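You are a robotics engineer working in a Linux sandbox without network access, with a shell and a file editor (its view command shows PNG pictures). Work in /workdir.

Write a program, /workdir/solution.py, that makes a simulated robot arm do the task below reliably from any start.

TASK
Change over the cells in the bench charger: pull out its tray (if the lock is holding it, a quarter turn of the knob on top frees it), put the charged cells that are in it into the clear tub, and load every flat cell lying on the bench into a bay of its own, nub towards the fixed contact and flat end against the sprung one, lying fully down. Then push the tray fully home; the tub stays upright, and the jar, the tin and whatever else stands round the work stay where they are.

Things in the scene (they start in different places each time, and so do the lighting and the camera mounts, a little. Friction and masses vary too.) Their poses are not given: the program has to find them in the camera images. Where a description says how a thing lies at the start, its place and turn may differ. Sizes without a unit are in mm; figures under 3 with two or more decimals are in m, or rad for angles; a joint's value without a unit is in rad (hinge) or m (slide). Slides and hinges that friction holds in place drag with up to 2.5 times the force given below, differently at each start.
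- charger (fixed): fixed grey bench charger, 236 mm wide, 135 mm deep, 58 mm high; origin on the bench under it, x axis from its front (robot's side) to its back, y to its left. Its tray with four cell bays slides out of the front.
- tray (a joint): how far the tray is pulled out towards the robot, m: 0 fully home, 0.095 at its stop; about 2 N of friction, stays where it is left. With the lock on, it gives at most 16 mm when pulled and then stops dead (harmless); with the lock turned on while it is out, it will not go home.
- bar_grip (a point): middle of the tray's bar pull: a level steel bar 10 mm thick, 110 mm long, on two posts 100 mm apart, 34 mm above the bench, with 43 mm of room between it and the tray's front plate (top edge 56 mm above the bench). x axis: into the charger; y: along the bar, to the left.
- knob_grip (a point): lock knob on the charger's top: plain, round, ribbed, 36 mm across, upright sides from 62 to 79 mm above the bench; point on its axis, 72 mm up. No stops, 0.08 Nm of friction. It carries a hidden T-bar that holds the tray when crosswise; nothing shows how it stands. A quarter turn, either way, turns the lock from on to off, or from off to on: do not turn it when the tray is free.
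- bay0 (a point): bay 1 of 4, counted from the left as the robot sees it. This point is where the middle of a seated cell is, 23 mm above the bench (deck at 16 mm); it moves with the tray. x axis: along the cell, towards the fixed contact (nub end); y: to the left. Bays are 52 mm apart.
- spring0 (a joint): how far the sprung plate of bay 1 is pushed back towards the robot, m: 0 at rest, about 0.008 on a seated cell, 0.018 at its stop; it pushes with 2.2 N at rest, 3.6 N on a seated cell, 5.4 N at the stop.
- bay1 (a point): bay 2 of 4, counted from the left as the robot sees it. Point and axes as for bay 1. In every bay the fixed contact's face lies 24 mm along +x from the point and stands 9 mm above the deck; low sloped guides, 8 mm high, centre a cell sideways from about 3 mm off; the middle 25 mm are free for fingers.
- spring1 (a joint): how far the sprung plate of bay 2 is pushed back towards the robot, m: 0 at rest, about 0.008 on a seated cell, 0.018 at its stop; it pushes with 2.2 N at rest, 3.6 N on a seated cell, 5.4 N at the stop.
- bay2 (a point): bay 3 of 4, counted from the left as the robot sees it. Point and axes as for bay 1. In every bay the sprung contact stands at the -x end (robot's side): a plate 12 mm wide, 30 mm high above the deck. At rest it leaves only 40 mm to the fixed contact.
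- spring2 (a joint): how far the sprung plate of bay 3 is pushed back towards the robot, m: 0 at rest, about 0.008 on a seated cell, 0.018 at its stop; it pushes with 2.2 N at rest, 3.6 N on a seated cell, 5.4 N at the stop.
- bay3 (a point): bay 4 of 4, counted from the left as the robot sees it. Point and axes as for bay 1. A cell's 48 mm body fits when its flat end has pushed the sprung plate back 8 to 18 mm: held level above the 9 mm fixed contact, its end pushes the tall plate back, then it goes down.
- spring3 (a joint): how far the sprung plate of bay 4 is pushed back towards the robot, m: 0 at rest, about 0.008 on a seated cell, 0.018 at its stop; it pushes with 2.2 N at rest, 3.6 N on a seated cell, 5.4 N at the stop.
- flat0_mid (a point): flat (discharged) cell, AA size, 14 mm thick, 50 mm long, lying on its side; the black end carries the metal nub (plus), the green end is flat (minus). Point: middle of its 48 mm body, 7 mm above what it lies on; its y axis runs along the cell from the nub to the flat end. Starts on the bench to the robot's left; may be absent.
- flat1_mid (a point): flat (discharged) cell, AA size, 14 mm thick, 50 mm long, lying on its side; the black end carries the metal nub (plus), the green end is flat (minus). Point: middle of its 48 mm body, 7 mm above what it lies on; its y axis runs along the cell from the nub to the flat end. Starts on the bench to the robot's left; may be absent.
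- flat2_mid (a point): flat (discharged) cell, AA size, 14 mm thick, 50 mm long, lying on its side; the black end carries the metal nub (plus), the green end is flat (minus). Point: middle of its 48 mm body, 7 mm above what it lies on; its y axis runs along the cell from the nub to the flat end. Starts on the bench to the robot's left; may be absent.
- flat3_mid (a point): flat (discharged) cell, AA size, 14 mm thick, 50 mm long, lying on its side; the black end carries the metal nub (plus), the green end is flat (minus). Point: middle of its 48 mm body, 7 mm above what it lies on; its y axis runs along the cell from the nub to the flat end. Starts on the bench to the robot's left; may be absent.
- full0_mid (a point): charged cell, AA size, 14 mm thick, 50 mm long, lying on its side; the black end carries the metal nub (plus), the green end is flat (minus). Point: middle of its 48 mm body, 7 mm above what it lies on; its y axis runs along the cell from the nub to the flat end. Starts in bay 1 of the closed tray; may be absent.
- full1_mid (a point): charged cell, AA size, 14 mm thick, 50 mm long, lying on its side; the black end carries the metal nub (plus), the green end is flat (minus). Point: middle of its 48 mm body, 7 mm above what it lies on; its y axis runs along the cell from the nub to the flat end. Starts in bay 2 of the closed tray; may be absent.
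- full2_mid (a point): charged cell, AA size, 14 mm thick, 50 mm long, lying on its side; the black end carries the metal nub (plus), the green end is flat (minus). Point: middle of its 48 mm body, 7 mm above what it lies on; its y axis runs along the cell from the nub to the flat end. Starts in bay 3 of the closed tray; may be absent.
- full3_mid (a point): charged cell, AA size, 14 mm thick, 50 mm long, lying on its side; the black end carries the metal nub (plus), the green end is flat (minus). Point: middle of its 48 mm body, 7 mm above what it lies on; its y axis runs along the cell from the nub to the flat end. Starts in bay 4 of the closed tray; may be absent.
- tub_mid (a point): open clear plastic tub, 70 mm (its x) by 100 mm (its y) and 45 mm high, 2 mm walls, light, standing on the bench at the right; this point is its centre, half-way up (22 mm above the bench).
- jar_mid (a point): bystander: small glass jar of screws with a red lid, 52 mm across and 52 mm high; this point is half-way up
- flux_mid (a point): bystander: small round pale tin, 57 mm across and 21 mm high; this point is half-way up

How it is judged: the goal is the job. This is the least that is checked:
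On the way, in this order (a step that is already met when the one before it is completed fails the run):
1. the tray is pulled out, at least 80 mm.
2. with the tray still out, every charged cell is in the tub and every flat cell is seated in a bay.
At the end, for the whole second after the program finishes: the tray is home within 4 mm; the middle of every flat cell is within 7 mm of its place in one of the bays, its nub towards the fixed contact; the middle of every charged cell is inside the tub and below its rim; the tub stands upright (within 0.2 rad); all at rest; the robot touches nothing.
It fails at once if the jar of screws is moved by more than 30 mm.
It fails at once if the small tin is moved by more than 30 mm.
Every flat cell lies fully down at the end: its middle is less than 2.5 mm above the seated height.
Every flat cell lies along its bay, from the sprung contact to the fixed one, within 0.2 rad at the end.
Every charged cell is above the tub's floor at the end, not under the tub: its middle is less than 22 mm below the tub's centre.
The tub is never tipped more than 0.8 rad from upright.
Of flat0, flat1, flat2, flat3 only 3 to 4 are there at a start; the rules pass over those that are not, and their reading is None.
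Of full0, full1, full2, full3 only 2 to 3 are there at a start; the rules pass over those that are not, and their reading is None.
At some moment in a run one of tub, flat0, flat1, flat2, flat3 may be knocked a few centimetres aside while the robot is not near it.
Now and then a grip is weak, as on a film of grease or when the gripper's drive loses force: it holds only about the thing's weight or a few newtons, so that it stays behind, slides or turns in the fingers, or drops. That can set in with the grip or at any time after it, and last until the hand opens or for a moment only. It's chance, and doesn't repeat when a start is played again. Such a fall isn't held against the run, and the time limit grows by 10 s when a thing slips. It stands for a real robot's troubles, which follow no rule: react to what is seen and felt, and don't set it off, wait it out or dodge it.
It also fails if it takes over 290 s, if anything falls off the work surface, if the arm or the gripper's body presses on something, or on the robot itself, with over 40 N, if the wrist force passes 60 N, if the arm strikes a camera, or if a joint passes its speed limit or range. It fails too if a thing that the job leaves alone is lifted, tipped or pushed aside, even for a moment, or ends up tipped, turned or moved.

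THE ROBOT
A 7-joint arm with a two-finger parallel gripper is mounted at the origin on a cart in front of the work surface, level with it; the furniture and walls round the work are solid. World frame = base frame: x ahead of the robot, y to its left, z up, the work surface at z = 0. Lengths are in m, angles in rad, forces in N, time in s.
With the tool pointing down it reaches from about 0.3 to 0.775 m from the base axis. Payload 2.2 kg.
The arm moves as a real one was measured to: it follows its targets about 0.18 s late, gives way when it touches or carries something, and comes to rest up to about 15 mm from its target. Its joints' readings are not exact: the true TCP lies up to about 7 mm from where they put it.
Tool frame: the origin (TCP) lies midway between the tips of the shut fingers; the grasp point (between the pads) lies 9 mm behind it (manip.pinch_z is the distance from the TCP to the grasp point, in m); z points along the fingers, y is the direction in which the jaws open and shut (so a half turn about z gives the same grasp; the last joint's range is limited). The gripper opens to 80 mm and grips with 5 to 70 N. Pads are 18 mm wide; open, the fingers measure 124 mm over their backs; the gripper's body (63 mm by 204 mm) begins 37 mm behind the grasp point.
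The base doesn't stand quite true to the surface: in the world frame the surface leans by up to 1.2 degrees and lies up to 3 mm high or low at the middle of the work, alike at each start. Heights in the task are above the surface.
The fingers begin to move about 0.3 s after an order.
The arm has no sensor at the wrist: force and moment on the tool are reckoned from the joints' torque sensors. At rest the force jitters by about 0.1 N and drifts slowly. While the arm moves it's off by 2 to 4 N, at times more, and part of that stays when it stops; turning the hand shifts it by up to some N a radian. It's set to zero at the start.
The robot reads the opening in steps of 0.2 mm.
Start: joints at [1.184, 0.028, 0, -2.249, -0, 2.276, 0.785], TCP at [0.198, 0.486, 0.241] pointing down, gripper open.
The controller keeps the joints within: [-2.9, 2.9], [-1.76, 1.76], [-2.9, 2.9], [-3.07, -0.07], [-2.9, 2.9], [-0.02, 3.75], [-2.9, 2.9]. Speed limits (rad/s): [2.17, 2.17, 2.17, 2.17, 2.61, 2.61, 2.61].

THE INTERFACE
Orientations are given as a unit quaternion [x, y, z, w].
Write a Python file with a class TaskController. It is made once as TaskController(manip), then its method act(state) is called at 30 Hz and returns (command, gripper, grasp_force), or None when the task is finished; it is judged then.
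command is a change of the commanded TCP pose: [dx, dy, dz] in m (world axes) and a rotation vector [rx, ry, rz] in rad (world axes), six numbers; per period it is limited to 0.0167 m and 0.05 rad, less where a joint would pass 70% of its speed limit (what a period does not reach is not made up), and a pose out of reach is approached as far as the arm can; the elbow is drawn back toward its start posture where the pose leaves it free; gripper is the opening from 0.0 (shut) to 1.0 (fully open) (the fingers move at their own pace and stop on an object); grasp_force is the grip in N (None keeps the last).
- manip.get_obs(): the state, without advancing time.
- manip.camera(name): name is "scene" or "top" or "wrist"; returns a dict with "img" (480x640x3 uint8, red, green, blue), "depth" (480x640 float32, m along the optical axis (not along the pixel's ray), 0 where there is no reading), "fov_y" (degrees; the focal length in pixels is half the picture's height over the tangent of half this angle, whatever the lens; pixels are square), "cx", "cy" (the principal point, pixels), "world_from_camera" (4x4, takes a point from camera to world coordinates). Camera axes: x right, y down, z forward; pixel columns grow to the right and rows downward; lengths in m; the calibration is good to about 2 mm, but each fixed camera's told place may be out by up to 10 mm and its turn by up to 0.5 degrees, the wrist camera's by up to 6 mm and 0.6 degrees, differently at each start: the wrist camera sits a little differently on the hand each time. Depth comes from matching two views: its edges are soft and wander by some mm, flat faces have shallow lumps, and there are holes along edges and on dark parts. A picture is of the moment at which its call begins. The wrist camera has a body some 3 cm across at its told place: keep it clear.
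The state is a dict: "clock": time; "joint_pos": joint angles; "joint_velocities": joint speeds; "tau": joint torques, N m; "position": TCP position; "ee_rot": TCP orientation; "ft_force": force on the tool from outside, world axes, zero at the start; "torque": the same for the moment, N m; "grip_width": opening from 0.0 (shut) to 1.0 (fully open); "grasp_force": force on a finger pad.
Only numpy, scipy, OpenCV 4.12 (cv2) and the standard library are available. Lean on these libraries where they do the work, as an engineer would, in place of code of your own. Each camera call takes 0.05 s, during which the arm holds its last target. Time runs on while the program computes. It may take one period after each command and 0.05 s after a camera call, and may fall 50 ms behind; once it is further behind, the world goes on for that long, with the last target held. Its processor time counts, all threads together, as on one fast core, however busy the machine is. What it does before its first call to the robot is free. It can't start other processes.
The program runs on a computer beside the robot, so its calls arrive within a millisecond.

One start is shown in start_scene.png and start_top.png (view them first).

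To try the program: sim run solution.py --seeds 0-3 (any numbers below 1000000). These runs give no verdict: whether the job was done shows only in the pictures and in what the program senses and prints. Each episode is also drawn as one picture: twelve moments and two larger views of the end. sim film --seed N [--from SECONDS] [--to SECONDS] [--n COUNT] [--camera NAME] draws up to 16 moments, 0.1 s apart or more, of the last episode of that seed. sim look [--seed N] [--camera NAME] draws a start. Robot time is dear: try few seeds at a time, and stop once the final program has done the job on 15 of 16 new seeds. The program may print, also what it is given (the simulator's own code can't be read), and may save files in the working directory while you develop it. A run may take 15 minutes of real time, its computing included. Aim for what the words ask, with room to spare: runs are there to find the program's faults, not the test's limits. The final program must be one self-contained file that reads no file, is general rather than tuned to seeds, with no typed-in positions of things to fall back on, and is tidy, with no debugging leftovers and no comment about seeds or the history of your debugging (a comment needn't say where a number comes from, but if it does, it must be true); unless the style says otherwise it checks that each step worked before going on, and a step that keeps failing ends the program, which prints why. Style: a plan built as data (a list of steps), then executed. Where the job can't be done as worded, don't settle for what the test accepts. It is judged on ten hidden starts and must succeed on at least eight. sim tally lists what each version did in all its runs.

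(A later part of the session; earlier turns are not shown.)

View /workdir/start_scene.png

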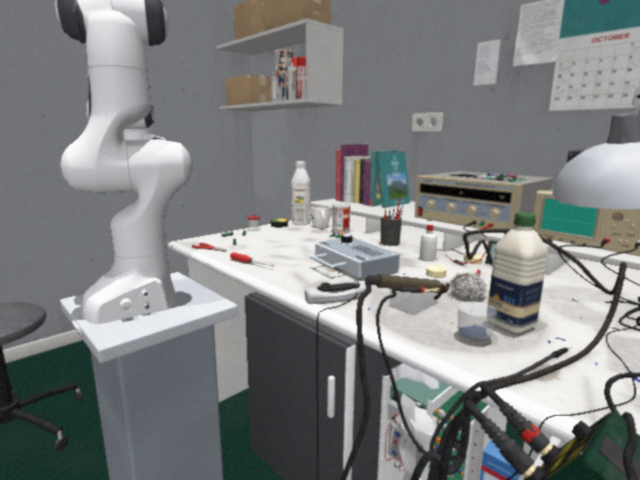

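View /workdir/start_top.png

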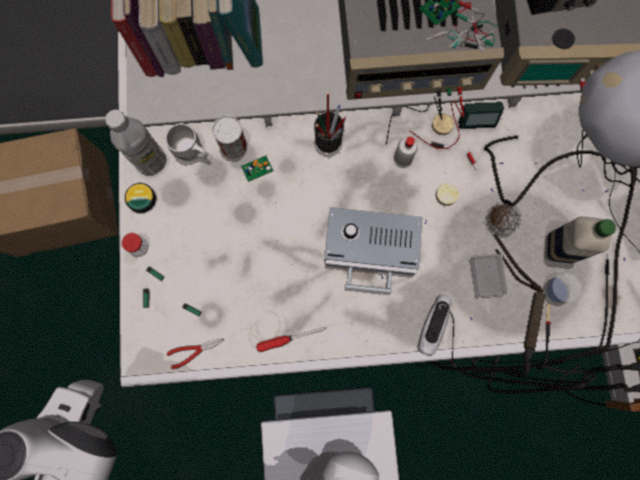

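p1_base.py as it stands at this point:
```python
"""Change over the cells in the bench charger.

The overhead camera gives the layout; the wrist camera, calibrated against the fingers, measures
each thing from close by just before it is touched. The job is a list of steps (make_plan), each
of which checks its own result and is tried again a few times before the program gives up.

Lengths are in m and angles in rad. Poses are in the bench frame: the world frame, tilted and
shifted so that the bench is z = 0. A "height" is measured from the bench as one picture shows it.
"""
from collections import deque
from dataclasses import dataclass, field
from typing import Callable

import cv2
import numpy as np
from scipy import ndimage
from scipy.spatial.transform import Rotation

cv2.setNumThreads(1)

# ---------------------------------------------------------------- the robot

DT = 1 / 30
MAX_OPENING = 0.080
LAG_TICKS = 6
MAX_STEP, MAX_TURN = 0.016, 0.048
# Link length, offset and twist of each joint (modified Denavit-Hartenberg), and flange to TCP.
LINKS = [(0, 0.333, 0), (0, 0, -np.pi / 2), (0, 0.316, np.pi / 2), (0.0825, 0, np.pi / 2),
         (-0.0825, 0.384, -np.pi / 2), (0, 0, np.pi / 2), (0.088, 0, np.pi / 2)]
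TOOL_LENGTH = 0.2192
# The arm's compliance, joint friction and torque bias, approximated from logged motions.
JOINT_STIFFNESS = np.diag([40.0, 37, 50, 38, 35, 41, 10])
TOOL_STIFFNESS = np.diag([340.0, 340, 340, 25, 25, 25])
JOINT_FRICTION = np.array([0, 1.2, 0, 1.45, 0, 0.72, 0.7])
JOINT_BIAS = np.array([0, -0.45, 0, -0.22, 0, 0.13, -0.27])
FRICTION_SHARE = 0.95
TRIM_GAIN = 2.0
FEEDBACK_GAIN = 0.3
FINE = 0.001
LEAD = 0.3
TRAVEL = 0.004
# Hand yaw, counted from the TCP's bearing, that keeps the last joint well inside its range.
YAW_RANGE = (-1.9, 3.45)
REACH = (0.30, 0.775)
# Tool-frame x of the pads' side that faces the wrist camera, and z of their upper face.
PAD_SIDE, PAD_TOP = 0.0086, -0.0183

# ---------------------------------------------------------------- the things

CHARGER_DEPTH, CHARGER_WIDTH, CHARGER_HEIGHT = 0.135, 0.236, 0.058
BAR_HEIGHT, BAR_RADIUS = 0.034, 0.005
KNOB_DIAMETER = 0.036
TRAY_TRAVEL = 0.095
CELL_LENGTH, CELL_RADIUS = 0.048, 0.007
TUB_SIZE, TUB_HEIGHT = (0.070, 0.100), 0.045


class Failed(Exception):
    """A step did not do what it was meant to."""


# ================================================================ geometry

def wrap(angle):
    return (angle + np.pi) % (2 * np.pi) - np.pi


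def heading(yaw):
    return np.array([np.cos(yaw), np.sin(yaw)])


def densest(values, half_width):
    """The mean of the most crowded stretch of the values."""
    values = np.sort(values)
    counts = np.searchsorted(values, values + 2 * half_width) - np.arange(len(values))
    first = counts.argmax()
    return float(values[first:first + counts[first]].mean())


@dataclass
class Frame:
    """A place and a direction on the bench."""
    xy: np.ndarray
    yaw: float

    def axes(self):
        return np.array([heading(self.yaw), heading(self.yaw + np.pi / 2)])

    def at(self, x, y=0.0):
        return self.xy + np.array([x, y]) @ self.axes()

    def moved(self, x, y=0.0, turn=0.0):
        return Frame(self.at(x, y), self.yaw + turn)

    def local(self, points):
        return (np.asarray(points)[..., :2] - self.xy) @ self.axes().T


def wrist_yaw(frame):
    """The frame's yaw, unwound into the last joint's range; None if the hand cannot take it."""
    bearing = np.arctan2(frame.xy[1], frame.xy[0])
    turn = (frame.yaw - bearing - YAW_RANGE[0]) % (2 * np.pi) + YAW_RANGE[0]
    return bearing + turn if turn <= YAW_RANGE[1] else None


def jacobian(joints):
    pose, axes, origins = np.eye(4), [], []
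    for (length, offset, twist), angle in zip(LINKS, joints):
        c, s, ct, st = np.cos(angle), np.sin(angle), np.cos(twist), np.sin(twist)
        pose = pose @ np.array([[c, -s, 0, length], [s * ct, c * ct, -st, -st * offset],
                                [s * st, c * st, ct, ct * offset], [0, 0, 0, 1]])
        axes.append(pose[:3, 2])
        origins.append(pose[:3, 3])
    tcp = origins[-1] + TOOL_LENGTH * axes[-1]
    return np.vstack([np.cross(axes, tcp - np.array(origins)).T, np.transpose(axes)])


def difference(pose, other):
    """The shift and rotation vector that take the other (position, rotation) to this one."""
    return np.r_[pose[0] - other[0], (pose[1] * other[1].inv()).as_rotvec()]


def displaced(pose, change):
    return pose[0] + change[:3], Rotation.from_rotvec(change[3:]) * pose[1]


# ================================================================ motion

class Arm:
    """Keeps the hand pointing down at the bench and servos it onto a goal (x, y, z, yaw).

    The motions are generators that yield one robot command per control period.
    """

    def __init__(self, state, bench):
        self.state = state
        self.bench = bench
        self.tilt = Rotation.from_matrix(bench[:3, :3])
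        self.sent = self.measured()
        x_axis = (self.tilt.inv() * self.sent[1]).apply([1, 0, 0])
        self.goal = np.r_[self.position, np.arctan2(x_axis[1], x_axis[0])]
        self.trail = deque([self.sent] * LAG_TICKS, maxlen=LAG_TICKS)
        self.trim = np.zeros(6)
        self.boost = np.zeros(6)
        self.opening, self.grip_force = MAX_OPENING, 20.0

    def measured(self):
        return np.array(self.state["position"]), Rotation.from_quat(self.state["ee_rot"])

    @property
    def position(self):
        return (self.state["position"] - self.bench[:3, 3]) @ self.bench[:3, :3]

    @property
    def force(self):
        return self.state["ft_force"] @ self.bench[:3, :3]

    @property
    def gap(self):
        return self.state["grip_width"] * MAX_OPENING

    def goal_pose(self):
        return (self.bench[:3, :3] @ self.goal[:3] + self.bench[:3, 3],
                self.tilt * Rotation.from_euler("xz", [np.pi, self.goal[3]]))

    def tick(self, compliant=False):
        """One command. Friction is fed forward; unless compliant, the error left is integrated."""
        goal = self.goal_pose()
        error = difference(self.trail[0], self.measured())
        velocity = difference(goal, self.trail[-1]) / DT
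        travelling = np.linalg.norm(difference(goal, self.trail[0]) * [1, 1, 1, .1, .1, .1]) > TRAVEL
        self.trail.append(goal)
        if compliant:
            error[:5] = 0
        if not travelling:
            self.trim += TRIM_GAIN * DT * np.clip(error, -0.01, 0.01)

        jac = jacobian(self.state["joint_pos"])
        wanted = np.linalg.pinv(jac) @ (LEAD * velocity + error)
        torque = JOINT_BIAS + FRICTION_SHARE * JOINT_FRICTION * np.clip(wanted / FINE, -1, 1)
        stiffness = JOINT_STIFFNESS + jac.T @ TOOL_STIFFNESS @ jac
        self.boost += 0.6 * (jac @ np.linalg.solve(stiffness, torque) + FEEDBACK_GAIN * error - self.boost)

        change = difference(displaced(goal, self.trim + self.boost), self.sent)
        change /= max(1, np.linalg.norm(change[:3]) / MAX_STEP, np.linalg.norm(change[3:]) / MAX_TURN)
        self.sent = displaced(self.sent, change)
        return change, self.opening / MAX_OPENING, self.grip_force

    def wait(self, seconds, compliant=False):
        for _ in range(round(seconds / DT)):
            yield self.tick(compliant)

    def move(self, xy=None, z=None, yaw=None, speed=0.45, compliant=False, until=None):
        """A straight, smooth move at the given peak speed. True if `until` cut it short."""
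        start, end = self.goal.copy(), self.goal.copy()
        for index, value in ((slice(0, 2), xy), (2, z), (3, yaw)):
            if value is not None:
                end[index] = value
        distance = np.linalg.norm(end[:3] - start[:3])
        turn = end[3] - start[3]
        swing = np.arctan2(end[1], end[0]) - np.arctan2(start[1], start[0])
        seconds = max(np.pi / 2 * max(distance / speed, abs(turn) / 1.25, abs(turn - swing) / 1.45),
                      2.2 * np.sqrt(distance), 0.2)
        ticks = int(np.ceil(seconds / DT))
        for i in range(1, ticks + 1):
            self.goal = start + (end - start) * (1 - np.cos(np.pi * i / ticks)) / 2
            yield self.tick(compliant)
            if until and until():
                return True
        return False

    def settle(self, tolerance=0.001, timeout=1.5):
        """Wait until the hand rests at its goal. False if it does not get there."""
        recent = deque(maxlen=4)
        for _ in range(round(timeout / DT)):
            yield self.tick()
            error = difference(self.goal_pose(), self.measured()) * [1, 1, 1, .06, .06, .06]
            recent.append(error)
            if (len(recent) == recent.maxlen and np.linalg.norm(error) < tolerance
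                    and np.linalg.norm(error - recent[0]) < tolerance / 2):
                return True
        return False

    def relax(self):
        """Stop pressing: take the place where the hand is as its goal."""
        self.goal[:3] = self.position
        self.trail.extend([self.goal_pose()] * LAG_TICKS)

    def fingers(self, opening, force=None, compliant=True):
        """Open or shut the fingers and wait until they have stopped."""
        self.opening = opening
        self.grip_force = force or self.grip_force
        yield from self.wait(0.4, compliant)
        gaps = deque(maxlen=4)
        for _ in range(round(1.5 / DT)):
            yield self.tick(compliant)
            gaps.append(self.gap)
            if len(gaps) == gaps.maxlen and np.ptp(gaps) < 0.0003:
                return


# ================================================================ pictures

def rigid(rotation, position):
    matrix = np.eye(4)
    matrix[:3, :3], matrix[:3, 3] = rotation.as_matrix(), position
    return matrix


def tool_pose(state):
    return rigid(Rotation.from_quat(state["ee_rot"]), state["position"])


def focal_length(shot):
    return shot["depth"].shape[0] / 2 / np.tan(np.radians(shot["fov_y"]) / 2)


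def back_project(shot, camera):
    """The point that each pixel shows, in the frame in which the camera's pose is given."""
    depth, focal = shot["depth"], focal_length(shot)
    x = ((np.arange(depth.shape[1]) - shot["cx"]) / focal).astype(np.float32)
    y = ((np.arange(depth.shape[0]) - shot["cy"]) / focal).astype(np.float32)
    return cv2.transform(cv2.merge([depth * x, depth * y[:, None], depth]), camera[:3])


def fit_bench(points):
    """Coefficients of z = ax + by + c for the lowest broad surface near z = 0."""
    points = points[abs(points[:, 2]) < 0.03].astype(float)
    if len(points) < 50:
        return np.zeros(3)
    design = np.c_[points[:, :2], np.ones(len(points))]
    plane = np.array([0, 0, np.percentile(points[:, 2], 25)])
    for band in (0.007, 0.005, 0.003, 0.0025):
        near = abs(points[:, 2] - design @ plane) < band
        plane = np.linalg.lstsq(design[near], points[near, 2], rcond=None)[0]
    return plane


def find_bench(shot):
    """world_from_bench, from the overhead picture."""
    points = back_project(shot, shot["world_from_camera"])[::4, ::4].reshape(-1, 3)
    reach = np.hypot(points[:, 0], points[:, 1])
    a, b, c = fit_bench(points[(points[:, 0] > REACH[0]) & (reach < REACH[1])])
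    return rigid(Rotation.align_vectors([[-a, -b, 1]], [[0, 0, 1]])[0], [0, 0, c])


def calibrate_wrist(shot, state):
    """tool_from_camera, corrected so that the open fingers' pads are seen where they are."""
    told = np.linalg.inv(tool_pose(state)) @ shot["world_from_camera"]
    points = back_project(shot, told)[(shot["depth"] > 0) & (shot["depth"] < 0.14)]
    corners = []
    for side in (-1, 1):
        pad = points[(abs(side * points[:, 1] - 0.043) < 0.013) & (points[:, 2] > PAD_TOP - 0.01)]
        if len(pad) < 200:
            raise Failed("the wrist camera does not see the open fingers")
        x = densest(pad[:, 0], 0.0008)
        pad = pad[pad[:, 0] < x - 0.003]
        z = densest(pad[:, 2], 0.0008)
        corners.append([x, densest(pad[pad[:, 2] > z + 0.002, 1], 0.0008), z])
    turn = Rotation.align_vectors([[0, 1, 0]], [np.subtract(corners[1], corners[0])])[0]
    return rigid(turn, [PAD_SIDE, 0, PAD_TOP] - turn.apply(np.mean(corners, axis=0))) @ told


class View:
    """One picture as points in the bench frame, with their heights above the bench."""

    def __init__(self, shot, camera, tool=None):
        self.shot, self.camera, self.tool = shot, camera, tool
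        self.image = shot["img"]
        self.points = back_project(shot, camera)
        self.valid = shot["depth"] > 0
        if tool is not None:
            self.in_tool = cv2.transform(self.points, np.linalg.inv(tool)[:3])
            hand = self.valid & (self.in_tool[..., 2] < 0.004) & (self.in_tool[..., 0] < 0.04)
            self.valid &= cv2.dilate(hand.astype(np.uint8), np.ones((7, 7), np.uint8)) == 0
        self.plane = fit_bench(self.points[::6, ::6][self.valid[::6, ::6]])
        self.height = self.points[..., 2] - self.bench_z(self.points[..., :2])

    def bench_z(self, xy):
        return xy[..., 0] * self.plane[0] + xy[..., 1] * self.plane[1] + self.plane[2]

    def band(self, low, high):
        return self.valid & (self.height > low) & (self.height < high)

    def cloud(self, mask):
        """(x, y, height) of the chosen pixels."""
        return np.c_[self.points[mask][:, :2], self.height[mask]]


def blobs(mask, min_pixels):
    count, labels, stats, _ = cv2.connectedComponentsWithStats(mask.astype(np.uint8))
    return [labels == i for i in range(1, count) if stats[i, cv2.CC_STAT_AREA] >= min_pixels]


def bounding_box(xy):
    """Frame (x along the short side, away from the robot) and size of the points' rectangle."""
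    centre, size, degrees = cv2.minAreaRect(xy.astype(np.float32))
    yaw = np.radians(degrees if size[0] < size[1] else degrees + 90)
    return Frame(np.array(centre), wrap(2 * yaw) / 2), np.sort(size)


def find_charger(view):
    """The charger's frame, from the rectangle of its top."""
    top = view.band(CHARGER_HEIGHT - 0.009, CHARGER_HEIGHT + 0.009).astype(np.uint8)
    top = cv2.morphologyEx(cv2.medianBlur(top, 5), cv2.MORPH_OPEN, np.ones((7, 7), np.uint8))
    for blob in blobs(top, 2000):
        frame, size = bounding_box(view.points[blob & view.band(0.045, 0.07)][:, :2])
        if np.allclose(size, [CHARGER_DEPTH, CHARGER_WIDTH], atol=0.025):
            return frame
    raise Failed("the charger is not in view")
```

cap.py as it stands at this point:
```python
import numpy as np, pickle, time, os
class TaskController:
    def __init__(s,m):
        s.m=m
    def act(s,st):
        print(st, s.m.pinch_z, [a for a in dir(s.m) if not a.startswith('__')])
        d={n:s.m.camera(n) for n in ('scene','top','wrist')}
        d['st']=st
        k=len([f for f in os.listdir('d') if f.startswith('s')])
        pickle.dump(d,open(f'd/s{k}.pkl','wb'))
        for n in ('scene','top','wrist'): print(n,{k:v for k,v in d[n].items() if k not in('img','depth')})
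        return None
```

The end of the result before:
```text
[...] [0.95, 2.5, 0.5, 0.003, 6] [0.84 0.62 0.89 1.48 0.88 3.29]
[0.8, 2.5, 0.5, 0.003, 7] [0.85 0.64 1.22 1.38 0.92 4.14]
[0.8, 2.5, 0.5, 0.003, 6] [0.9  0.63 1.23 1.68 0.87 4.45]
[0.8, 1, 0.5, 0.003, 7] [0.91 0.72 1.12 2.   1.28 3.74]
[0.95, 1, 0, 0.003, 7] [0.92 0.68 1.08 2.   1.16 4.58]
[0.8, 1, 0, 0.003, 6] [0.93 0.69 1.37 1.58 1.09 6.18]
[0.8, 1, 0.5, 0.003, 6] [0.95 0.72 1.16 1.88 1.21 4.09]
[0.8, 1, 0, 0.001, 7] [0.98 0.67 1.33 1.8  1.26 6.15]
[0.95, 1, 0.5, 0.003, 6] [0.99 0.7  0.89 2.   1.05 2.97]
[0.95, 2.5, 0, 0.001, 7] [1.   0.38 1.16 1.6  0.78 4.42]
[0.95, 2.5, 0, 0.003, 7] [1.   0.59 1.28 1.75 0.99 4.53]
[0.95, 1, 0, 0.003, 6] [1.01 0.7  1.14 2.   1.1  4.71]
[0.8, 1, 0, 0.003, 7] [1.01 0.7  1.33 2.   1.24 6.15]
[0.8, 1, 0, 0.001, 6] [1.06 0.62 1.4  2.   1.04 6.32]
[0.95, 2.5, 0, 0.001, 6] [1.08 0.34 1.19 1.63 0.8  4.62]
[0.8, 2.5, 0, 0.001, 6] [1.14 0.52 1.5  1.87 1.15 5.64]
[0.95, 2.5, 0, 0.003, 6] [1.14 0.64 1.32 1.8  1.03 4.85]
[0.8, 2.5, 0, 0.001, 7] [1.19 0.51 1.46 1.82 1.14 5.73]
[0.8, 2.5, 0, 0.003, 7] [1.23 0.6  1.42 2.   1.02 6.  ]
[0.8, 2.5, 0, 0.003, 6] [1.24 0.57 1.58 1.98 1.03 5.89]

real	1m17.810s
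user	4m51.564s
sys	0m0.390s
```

```bash
cd /workdir; python3 - <<'E'
s=open('p1_base.py').read()
s=s.replace('''JOINT_FRICTION = np.array([0, 1.2, 0, 1.45, 0, 0.72, 0.7])''','''JOINT_FRICTION = np.array([0, 1.15, 0, 1.4, 0, 0.68, 0.65])''')
s=s.replace('''FRICTION_SHARE = 0.95
TRIM_GAIN = 2.0
FEEDBACK_GAIN = 0.3
FINE = 0.001
LEAD = 0.3
TRAVEL = 0.004
''','''TRIM_GAIN, FEEDBACK_GAIN = 1.8, 0.4
''').replace("LAG_TICKS = 6","LAG_TICKS = 7").replace("> TRAVEL","> 0.004").replace("LEAD * v","0.3 * v").replace("FRICTION_SHARE * ","").replace("/ FINE","/ 0.001")
s=s.replace("""        self.boost += 0.6 * (jac @ np.linalg.solve(stiffness, torque) + FEEDBACK_GAIN * error - self.boost)""","""        boost = jac @ np.linalg.solve(stiffness, torque) + FEEDBACK_GAIN * np.clip(error, -0.02, 0.02)
        self.boost += 0.6 * (boost - self.boost)""")
s=s.replace("np.percentile(points[:, 2], 25)","np.percentile(points[:, 2], 20)")
s=s.replace('''BAR_HEIGHT, BAR_RADIUS = 0.034, 0.005
KNOB_DIAMETER = 0.036
TRAY_TRAVEL = 0.095
CELL_LENGTH, CELL_RADIUS = 0.048, 0.007
''','''BAR_HEIGHT, BAR_RADIUS = 0.034, 0.005
KNOB_DIAMETER, KNOB_GRIP_HEIGHT = 0.036, 0.065
TRAY_TRAVEL, DECK_HEIGHT = 0.095, 0.016
# The tray's frame lies midway between the bay points; x of its front plate's inner face and its bar.
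PLATE_X, BAR_X = -0.048, -0.1045
BAY_PITCH = 0.052
BAY_Y = BAY_PITCH * np.array([1.5, 0.5, -0.5, -1.5])
CELL_LENGTH, CELL_RADIUS = 0.048, 0.007
BLACK_STARTS = 0.012  # from a cell's middle to where its black end begins
SEATED_HEIGHT = DECK_HEIGHT + CELL_RADIUS
''')
a=s.index('class View:')
s=s[:a]
open('p1_base.py','w').write(s)
E
cat > p2_see.py <<'E'
class View:
    """One picture as points in the bench frame, with their heights above the bench."""

    def __init__(self, shot, camera, tool=None):
        self.shot, self.camera = shot, camera
        self.points = back_project(shot, camera)
        self.valid = shot["depth"] > 0
        red, green, blue = cv2.split(cv2.blur(shot["img"], (2, 2) if tool is None else (3, 3),
                                              anchor=(-1, -1)).astype(np.float32))
        self.green = (green > 1.3 * red + 6) & (green > 1.05 * blue + 2)
        self.brightness = green
        if tool is not None:
            self.in_tool = cv2.transform(self.points, np.linalg.inv(tool)[:3])
            x, z = self.in_tool[..., 0], self.in_tool[..., 2]
            self.hand = self.valid & (z < 0.006) & (x < 0.04)
            self.valid &= cv2.dilate(self.hand.astype(np.uint8), np.ones((7, 7), np.uint8)) == 0
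        self.plane = fit_bench(self.points[::6, ::6][self.valid[::6, ::6]])
        self.height = self.points[..., 2] - self.bench_z(self.points)

    def bench_z(self, xy):
        return xy[..., 0] * self.plane[0] + xy[..., 1] * self.plane[1] + self.plane[2]

    def band(self, low, high):
        return self.valid & (self.height > low) & (self.height < high)

    def cloud(self, mask):
        """(x, y, height) of the chosen pixels."""
        return np.c_[self.points[mask][:, :2], self.height[mask]]

    def obstacles(self, min_height):
        """A thinned cloud of what stands on the bench, without the smeared points along edges."""
        depth = cv2.medianBlur(self.shot["depth"], 3)
        step = cv2.morphologyEx(depth, cv2.MORPH_GRADIENT, np.ones((3, 3), np.uint8))
        mask = self.band(min_height, 0.45) & (step < 0.03 * depth)
        mask[1::2] = False
        return self.cloud(mask)

    def cast(self, rows, columns, z):
        """Where the rays of these pixels meet the level z."""
        focal = focal_length(self.shot)
        rays = np.c_[(columns - self.shot["cx"]) / focal, (rows - self.shot["cy"]) / focal,
                     np.ones(len(rows))] @ self.camera[:3, :3].T
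        return self.camera[:2, 3] + rays[:, :2] * ((z - self.camera[2, 3]) / rays[:, 2:])

    def pixels(self, points):
        """Rows and columns at which the points appear."""
        local = (points - self.camera[:3, 3]) @ self.camera[:3, :3]
        spots = local[:, :2] / local[:, 2:] * focal_length(self.shot) + [self.shot["cx"], self.shot["cy"]]
        columns, rows = np.clip(spots.round(), 0, np.subtract(self.valid.shape[::-1], 1)).astype(int).T
        return rows, columns


def blobs(mask, min_pixels):
    """Rows and columns of each connected part of the mask."""
    _, labels, stats, _ = cv2.connectedComponentsWithStats(mask.astype(np.uint8))
    for label, (left, top, width, height, area) in enumerate(stats):
        if label and area >= min_pixels:
            rows, columns = np.nonzero(labels[top:top + height, left:left + width] == label)
            yield rows + top, columns + left


def bounding_box(xy):
    """Frame (x along the short side, away from the robot) and size of the points' rectangle."""
    centre, size, degrees = cv2.minAreaRect(xy.astype(np.float32))
    yaw = np.radians(degrees if size[0] < size[1] else degrees + 90)
    return Frame(np.array(centre), wrap(2 * yaw) / 2), np.sort(size)


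def find_charger(view):
    """Frame and size of the charger's top, which includes the front plate of the closed tray."""
    band = view.band(CHARGER_HEIGHT - 0.009, CHARGER_HEIGHT + 0.009)
    top = cv2.medianBlur(band.astype(np.uint8), 5)
    for blob in blobs(cv2.morphologyEx(top, cv2.MORPH_OPEN, np.ones((7, 7), np.uint8)), 2000):
        frame, size = bounding_box(view.points[blob][band[blob], :2])
        if np.allclose(size, [CHARGER_DEPTH, CHARGER_WIDTH], atol=0.025):
            return frame
    raise Failed("the charger is not in view")


def find_knob(view, charger):
    top = view.cloud(view.band(CHARGER_HEIGHT + 0.019, CHARGER_HEIGHT + 0.03))
    top = top[(abs(charger.local(top)) < [0.05, 0.1]).all(axis=1), :2]
    if len(top) < 200:
        raise Failed("the knob is not in view")
    top = top[np.linalg.norm(top - np.median(top, axis=0), axis=1) < 0.7 * KNOB_DIAMETER]
    return np.percentile(top, [2, 98], axis=0).mean(axis=0)


def find_bar(view, charger):
    """The middle of the bar pull, wherever the tray stands."""
    x, y = charger.local(view.cloud(view.band(BAR_HEIGHT, BAR_HEIGHT + 0.009))).T
    x = x[(abs(y) < 0.04) & (x < -CHARGER_DEPTH / 2 - 0.035) & (x > -CHARGER_DEPTH / 2 - 0.165)]
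    if len(x) < 50:
        raise Failed("the tray's bar is not in view")
    return charger.at(densest(x, BAR_RADIUS))


def find_tray(view, guess):
    """The open tray's frame, the z of its deck, and how far it is out.

    The front plate's inner face gives x and the direction, the sprung plates give y.
    """
    points = view.cloud(view.band(DECK_HEIGHT - 0.006, CHARGER_HEIGHT + 0.006))
    height = points[:, 2]
    x, y = guess.local(points).T
    face = (abs(x - PLATE_X) < 0.018) & (abs(y) < 0.1) & (height > 0.033) & (height < 0.051)
    if face.sum() < 200:
        raise Failed("the open tray is not in view")
    line = [0, densest(x[face], 0.002)]
    for band in (0.005, 0.002):
        near = face & (abs(x - np.polyval(line, y)) < band)
        line = np.polyfit(y[near], x[near], 1)
    tray = guess.moved(line[1] - PLATE_X, turn=-np.arctan(line[0]))

    x, y = tray.local(points).T
    plates = (x > -0.036) & (x < -0.012) & (abs(y) < 0.1) & (abs(height - 0.044) < 0.004)
    deck = (abs(x) < 0.035) & (abs(y) < 0.095) & (abs(height - DECK_HEIGHT) < 0.004)
    lid = (x > 0) & (abs(y) < 0.1) & (height > CHARGER_HEIGHT - 0.004)
    if min(plates.sum(), deck.sum(), lid.sum()) < 30:
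        raise Failed("the tray's bays are not in view")
    phase = np.angle(np.exp(2j * np.pi * (y[plates] - BAY_Y[0]) / BAY_PITCH).sum())
    tray = tray.moved(0, phase / (2 * np.pi) * BAY_PITCH)
    front = np.percentile(x[lid & (x < x[lid].min() + 0.02)], 5) - 0.001
    return tray, np.median(height[deck]), front - PLATE_X


def find_tub(view, centre, half_width, wall_height):
    """The tub (x along its long side) within a square, by matching its rim to the height map."""
    cell = 0.002
    size = round(2 * half_width / cell)
    points = view.cloud(view.band(-0.01, TUB_HEIGHT + 0.007))
    index = ((points[:, :2] - centre + half_width) / cell).astype(int)
    inside = ((index >= 0) & (index < size)).all(axis=1)
    heights = np.zeros((size, size), np.float32)
    np.maximum.at(heights, tuple(index[inside].T), points[inside, 2].astype(np.float32))
    walls = np.clip(cv2.dilate(heights, np.ones((2, 2), np.uint8)) / wall_height * 2 - 1, 0, 1)

    reach = 38
    grid = (np.moveaxis(np.mgrid[-reach:reach + 1, -reach:reach + 1], 0, -1)) * cell
    best = (0, None)
    for yaw in np.radians(np.arange(0, 180, 5)):
        outside = (abs(Frame(np.zeros(2), yaw).local(grid)) - np.divide(TUB_SIZE[::-1], 2)).max(axis=-1)
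        rim, beside = abs(outside + 0.001) < 0.0025, abs(abs(outside + 0.001) - 0.011) < 0.003
        template = (rim / rim.sum() - beside / beside.sum()).astype(np.float32)
        _, score, _, (column, row) = cv2.minMaxLoc(cv2.matchTemplate(walls, template, cv2.TM_CCORR))
        if score > best[0]:
            best = score, Frame(centre - half_width + (np.array([row, column]) + reach) * cell, yaw)
    DBG.append(best[0])
    return best[1] if best[0] > 0.3 else None


@dataclass
class Cell:
    """A cell that lies in view: its middle, with x towards the nub, and how its axis lies."""
    frame: Frame
    height: float
    slope: float


def find_cells(view):
    """The cells that are wholly in view, from their green parts."""
    found = (measure_cell(view, blob) for blob in blobs(view.green, 25))
    return [cell for cell in found if cell]


def measure_cell(view, blob):
    surface = view.valid[blob] & (view.height[blob] > -0.005) & (view.height[blob] < 0.08)
    if surface.mean() < 0.5:
        return None
    points = np.c_[view.points[blob][surface, :2], view.height[blob][surface]]
    middle = np.median(points, axis=0)
    bench = view.bench_z(middle)
    top = np.percentile(points[:, 2], 85)

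    # Cast onto the level of the axis, the outline of a cylinder is symmetric about the axis.
    outline = view.cast(*blob, bench + max(top - CELL_RADIUS, CELL_RADIUS))
    box, (width, length) = bounding_box(outline)
    if not (0.007 < width < 0.022 and 0.024 < length < 0.048):
        return None
    frame = box.moved(0, turn=np.pi / 2)
    along, across = frame.local(outline).T
    core = abs(along) < 0.3 * length
    lean, shift = np.polyfit(along[core], across[core], 1)
    frame = frame.moved(0, shift, np.arctan(lean))

    along, across = frame.local(points).T
    ridge = (abs(across) < 0.003) & (abs(along) < 0.35 * length)
    if ridge.sum() < 8:
        return None
    slope, top = np.polyfit(along[ridge], points[ridge, 2], 1)
    ends = np.percentile(along[(abs(across) < 0.003) & (points[:, 2] > top + slope * along - 0.004)], [0.5, 99.5])

    # The nub end goes on past the green, as dark as it is high.
    scores = []
    for sign, end in zip((-1, 1), ends):
        probes = np.array([[*frame.at(s, t), bench + top + slope * s] for t in (-0.002, 0, 0.002)
                           for s in end + sign * np.linspace(0.004, 0.009, 6)])
        spots = view.pixels(probes)
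        dark = view.brightness[spots] < np.median(view.brightness[blob])
        level = view.valid[spots] & (abs(view.points[spots][:, 2] - probes[:, 2]) < 0.003)
        scores.append(dark.mean() + level.mean())
    DBG.append((round(width*1e3,1),round(length*1e3,1),round(np.ptp(ends)*1e3,1),np.round(scores,1)))
    if max(scores) < 0.9:
        return None
    sign, end = ((-1, ends[0]), (1, ends[1]))[np.argmax(scores)]
    centre = end - sign * BLACK_STARTS
    return Cell(frame.moved(centre, turn=np.pi * (sign < 0)), top + slope * centre - CELL_RADIUS, sign * slope)

DBG=[]
E
cat > t1.py <<'E'
exec(open('p1_base.py').read()+open('p2_see.py').read())
import pickle,time
np.set_printoptions(precision=1,suppress=True,linewidth=200)
def draw(v,im,f,l,w,h,c):
    r,cc=v.pixels(np.array([[*f.at(a*l,b*w),v.bench_z(f.xy)+h] for a,b in((1,1),(1,-1),(-1,-1),(-1,1),(1,1),(1.6,0),(1,-1))]));cv2.polylines(im,[np.int32(np.c_[cc,r])],False,c)
ims=[]
for k in range(32):
    d=pickle.load(open(f'd/s{k}.pkl','rb'));t=time.time();b=find_bench(d['top']);v=View(d['top'],np.linalg.inv(b)@d['top']['world_from_camera']);DBG.clear()
    c=find_charger(v);cs=find_cells(v);n=len(DBG);tub=find_tub(v,np.array([.52,-.3]),.32,.018);im=v.shot['img'][...,::-1].copy()
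    print(k,'%.2f'%(time.time()-t),c.xy*1e3,'%.2f'%c.yaw,n,len(cs),np.array([x.height for x in cs])*1e3,'%.2f'%DBG[-1],tub and tub.xy*1e3,[str(x[3]) for x in DBG[:-1]])
    for x in cs: draw(v,im,x.frame,.03,.012,.007,(0,0,255))
    if tub: draw(v,im,tub,.05,.035,.045,(255,0,0))
    ims.append(im[110:380,100:580])
cv2.imwrite('a.png',np.vstack([np.hstack(ims[i:i+4]) for i in range(0,32,4)]))
L,pics=pickle.load(open('d/e2.pkl','rb'))
c=find_charger(View(*pics[0]));print(c,c.local(find_knob(View(*pics[0]),c)),c.local(find_bar(View(*pics[0]),c)))
for p in pics:
    v=View(*p);DBG.clear();cs=find_cells(v);tr=c
    try: tr,dk,out=find_tray(v,c.moved(-.1));print(c.local(tr.xy)*1e3,tr.yaw,dk,out, tr.local(find_bar(v,c))*1e3)
    except Failed as e: print(e)
    print(DBG)
    for x in cs: print('  ',tr.local(x.frame.xy)*1e3,'%.3f %.1f %.3f'%(wrap(x.frame.yaw-tr.yaw),x.height*1e3,x.slope))
E
python3 t1.py
```

View /workdir/a.png

```text
0 0.26 [672.8  21.6] -0.19 5 5 [-1.5  5.7  3.8  2.7  7.4] 0.86 [ 530. -264.] ['[0.7 1.2]', '[0.4 1.8]', '[1.6 0.4]', '[1.4 0.1]', '[0.2 1.4]']
1 0.23 [666.6 -26.3] 0.46 3 3 [4.  3.4 4.4] 0.88 [ 496. -376.] ['[0.6 1.6]', '[1.7 0.3]', '[1.4 0.5]']
2 0.19 [564.1  36.6] 0.51 3 3 [4.9 1.2 4.4] 0.91 [ 514. -254.] ['[0.  1.3]', '[1.2 0. ]', '[1.7 0. ]']
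3 0.19 [621.7 -43.9] -0.53 4 3 [4.  5.4 3.7] 0.84 [ 644. -308.] ['[0.4 0.3]', '[1.4 0. ]', '[0.1 1.5]', '[0.4 1.4]']
4 0.21 [631.8 -22.7] -0.31 5 4 [2.5 5.3 6.9 7.8] 0.71 [ 430. -466.] ['[0.6 0.7]', '[0.7 1.7]', '[0.3 1.9]', '[0.3 1.6]', '[1.7 0. ]']
5 0.19 [ 639.3 -115.3] -0.33 3 3 [8.5 7.9 1.2] 0.84 [ 382. -464.] ['[0.4 1.2]', '[0.3 1.8]', '[0.6 1.6]']
6 0.18 [ 662.9 -116.3] -0.12 3 3 [7.1 5.3 5.7] 0.75 [ 476. -236.] ['[1.  0.1]', '[1.6 0. ]', '[0.  1.6]']
7 0.21 [575.8 -49.4] 0.11 4 4 [67.9  3.9  3.9  6.2] 0.92 [ 452. -240.] ['[1.2 1.1]', '[1.8 0.4]', '[1.7 0.1]', '[1.1 0. ]']
8 0.19 [625. -21.] -0.43 0 0 [] 0.83 [ 520. -356.] []
9 0.19 [606.3 -79. ] -0.04 4 3 [1.7 5.3 3.5] 0.94 [ 440. -222.] ['[0.3 0.8]', '[1.8 0.4]', '[0.1 1.9]', '[1.9 0.1]']
10 0.22 [636.9  19.9] 0.46 4 4 [5.9 5.5 5.7 1.2] 0.80 [ 518. -354.] ['[0.4 1.6]', '[1.7 0. ]', '[1.7 0.2]', '[1.5 0.4]']
11 0.20 [684.8 -34.1] -0.27 5 4 [3.1 0.4 4.7 2.5] 0.83 [ 584. -344.] ['[0.3 0.6]', '[1.7 0.1]', '[1.3 0.1]', '[0.  1.8]', '[0.8 1. ]']
12 0.20 [650.2 -65.2] -0.62 4 3 [0.9 0.5 4.3] 0.83 [ 604. -382.] ['[0.4 0. ]', '[1.4 0.1]', '[1.6 0.3]', '[0.3 1.9]']
13 0.19 [683.8 -36.6] -0.07 1 1 [2.8] 0.86 [ 636. -304.] ['[0.  1.8]']
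14 0.21 [580.   90.6] 0.50 4 4 [2.3 4.8 7.2 3.3] 0.80 [ 596. -266.] ['[1.4 0.5]', '[1.7 0.5]', '[0.1 1.8]', '[0.1 1.3]']
15 0.19 [651.7  49. ] -0.18 0 0 [] 0.88 [ 412. -422.] []
16 0.18 [ 591.1 -132. ] -0.22 0 0 [] 0.89 [ 598. -356.] []
17 0.19 [589.6  92.9] 0.35 4 3 [ 8.2 -0.9  2. ] 0.89 [ 508. -248.] ['[0.2 0.1]', '[0.3 1.4]', '[1.2 0. ]', '[1.9 0.1]']
18 0.21 [ 553.5 -118.6] -0.01 5 4 [0.  5.2 4.3 5.8] 0.68 [ 550. -340.] ['[0.4 0.3]', '[1.7 0. ]', '[0.3 1.6]', '[0.2 1.8]', '[0.  1.5]']
19 0.19 [663.2  25. ] -0.59 1 0 [] 0.66 [ 548. -292.] ['[0.3 0.7]']
20 0.17 [649.7 -55. ] 0.36 4 4 [-2.7 -1.8 -6.4  4.1] 0.52 [ 470. -476.] ['[1.2 0.5]', '[0.  1.3]', '[0. 1.]', '[0.  1.5]']
21 0.18 [619.3 -82.9] -0.38 0 0 [] 0.77 [ 424. -434.] []
22 0.20 [614.9 -26. ] -0.04 5 5 [67.5  3.6  3.5  7.7  0.2] 0.76 [ 402. -448.] ['[1.3 0. ]', '[0.3 1.3]', '[0.1 1.6]', '[0.2 1.5]', '[1.6 0. ]']
23 0.20 [ 686.5 -109.4] -0.15 3 3 [3.6 7.8 8.3] 0.88 [ 438. -238.] ['[0.7 1.4]', '[1.1 0. ]', '[0.1 1.6]']
24 0.21 [619.1 -36.8] -0.09 3 3 [1.8 6.5 5.7] 0.51 [ 426. -418.] ['[1.4 0. ]', '[1.4 0.2]', '[1.8 0. ]']
25 0.21 [633.7 -11.9] 0.06 1 1 [4.2] 0.78 [ 458. -418.] ['[0.2 1.6]']
26 0.19 [ 541.2 -114.2] -0.05 4 4 [5.5 4.9 3.3 5.1] 0.58 [ 456. -482.] ['[1.3 0. ]', '[1.2 0.4]', '[0.2 1.4]', '[0.2 1.7]']
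27 0.19 [706.3 -42.4] 0.02 3 3 [4.8 8.7 2.6] 0.67 [ 562. -312.] ['[1.6 0.2]', '[0.  1.4]', '[0.2 1.7]']
28 0.19 [590.3 -55.5] 0.04 4 4 [66.7  3.3 -0.   4.7] 0.84 [ 574. -336.] ['[0.3 1.2]', '[1.6 0.1]', '[1. 0.]', '[0.  1.3]']
29 0.19 [572.4 -81. ] -0.31 3 3 [-0.2  6.   3.3] 0.75 [ 522. -396.] ['[1.7 0. ]', '[0.1 1.6]', '[0.4 1.2]']
30 0.19 [588.  -4.] -0.01 4 4 [-1.1  4.1  1.1  3.5] 0.74 [ 542. -338.] ['[1. 0.]', '[0.1 1.9]', '[1.3 0.3]', '[1.4 0.4]']
31 0.21 [578.7 -12.2] -0.08 5 4 [1.9 4.5 3.7 5. ] 0.85 [ 570. -366.] ['[0.7 0.4]', '[0.8 1.6]', '[1.3 0. ]', '[1.6 0.1]', '[0.1 1.7]']
Frame(xy=array([0.7, 0. ]), yaw=np.float64(-0.17505730161806987)) [0.  0.1] [-0.1 -0. ]
the open tray is not in view
[(np.float64(18.6), np.float64(31.5), np.float64(33.2), array([0.3, 0. ])), (np.float64(17.5), np.float64(35.0), np.float64(33.2), array([0. , 1.5])), (np.float64(13.7), np.float64(36.0), np.float64(33.0), array([2., 0.]))]
   [-101.1  249.2] 0.473 6.7 0.004
   [-120.5  151.8] 0.010 6.7 -0.020
[-97.5   2.6] -0.17242160338720433 0.015952595630836577 0.08364907746680095 [-103.2   -2.3]
[(np.float64(16.2), np.float64(37.8), np.float64(35.0), array([2., 1.])), (np.float64(13.7), np.float64(36.7), np.float64(34.7), array([1.8, 1. ])), (np.float64(16.4), np.float64(36.7), np.float64(33.6), array([1.9, 0. ]))]
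   [-0.9 77.7] -0.023 23.0 0.007
   [ -1.  -25.7] 0.018 22.8 -0.001
   [-24.2 152.7] 0.019 6.9 0.006
[-98.1   4.8] -0.17097687523989308 0.015952985641722272 0.08354445351150183 [-48.   -4.6]
[(np.float64(14.7), np.float64(38.5), np.float64(35.0), array([2., 1.])), (np.float64(16.2), np.float64(38.5), np.float64(34.9), array([1.7, 1. ])), (np.float64(18.8), np.float64(38.6), np.float64(35.0), array([2., 0.]))]
   [ -0.9 -26.5] 0.008 22.8 -0.004
   [-0.9 77.1] -0.002 23.0 0.010
   [-24.1 152.1] 0.022 7.0 -0.007
[-98.2   4.1] -0.17027384130571968 0.01600433851009936 0.08172200195505921 [-103.5   -3.6]
[(np.float64(14.0), np.float64(37.1), np.float64(34.8), array([2. , 1.1])), (np.float64(16.8), np.float64(37.2), np.float64(35.0), array([2. , 0.9])), (np.float64(7.1), np.float64(27.7), np.float64(25.0), array([0., 0.]))]
   [ -1.  -25.6] 0.002 23.0 0.005
   [-0.8 77.8] -0.030 22.9 0.003
```

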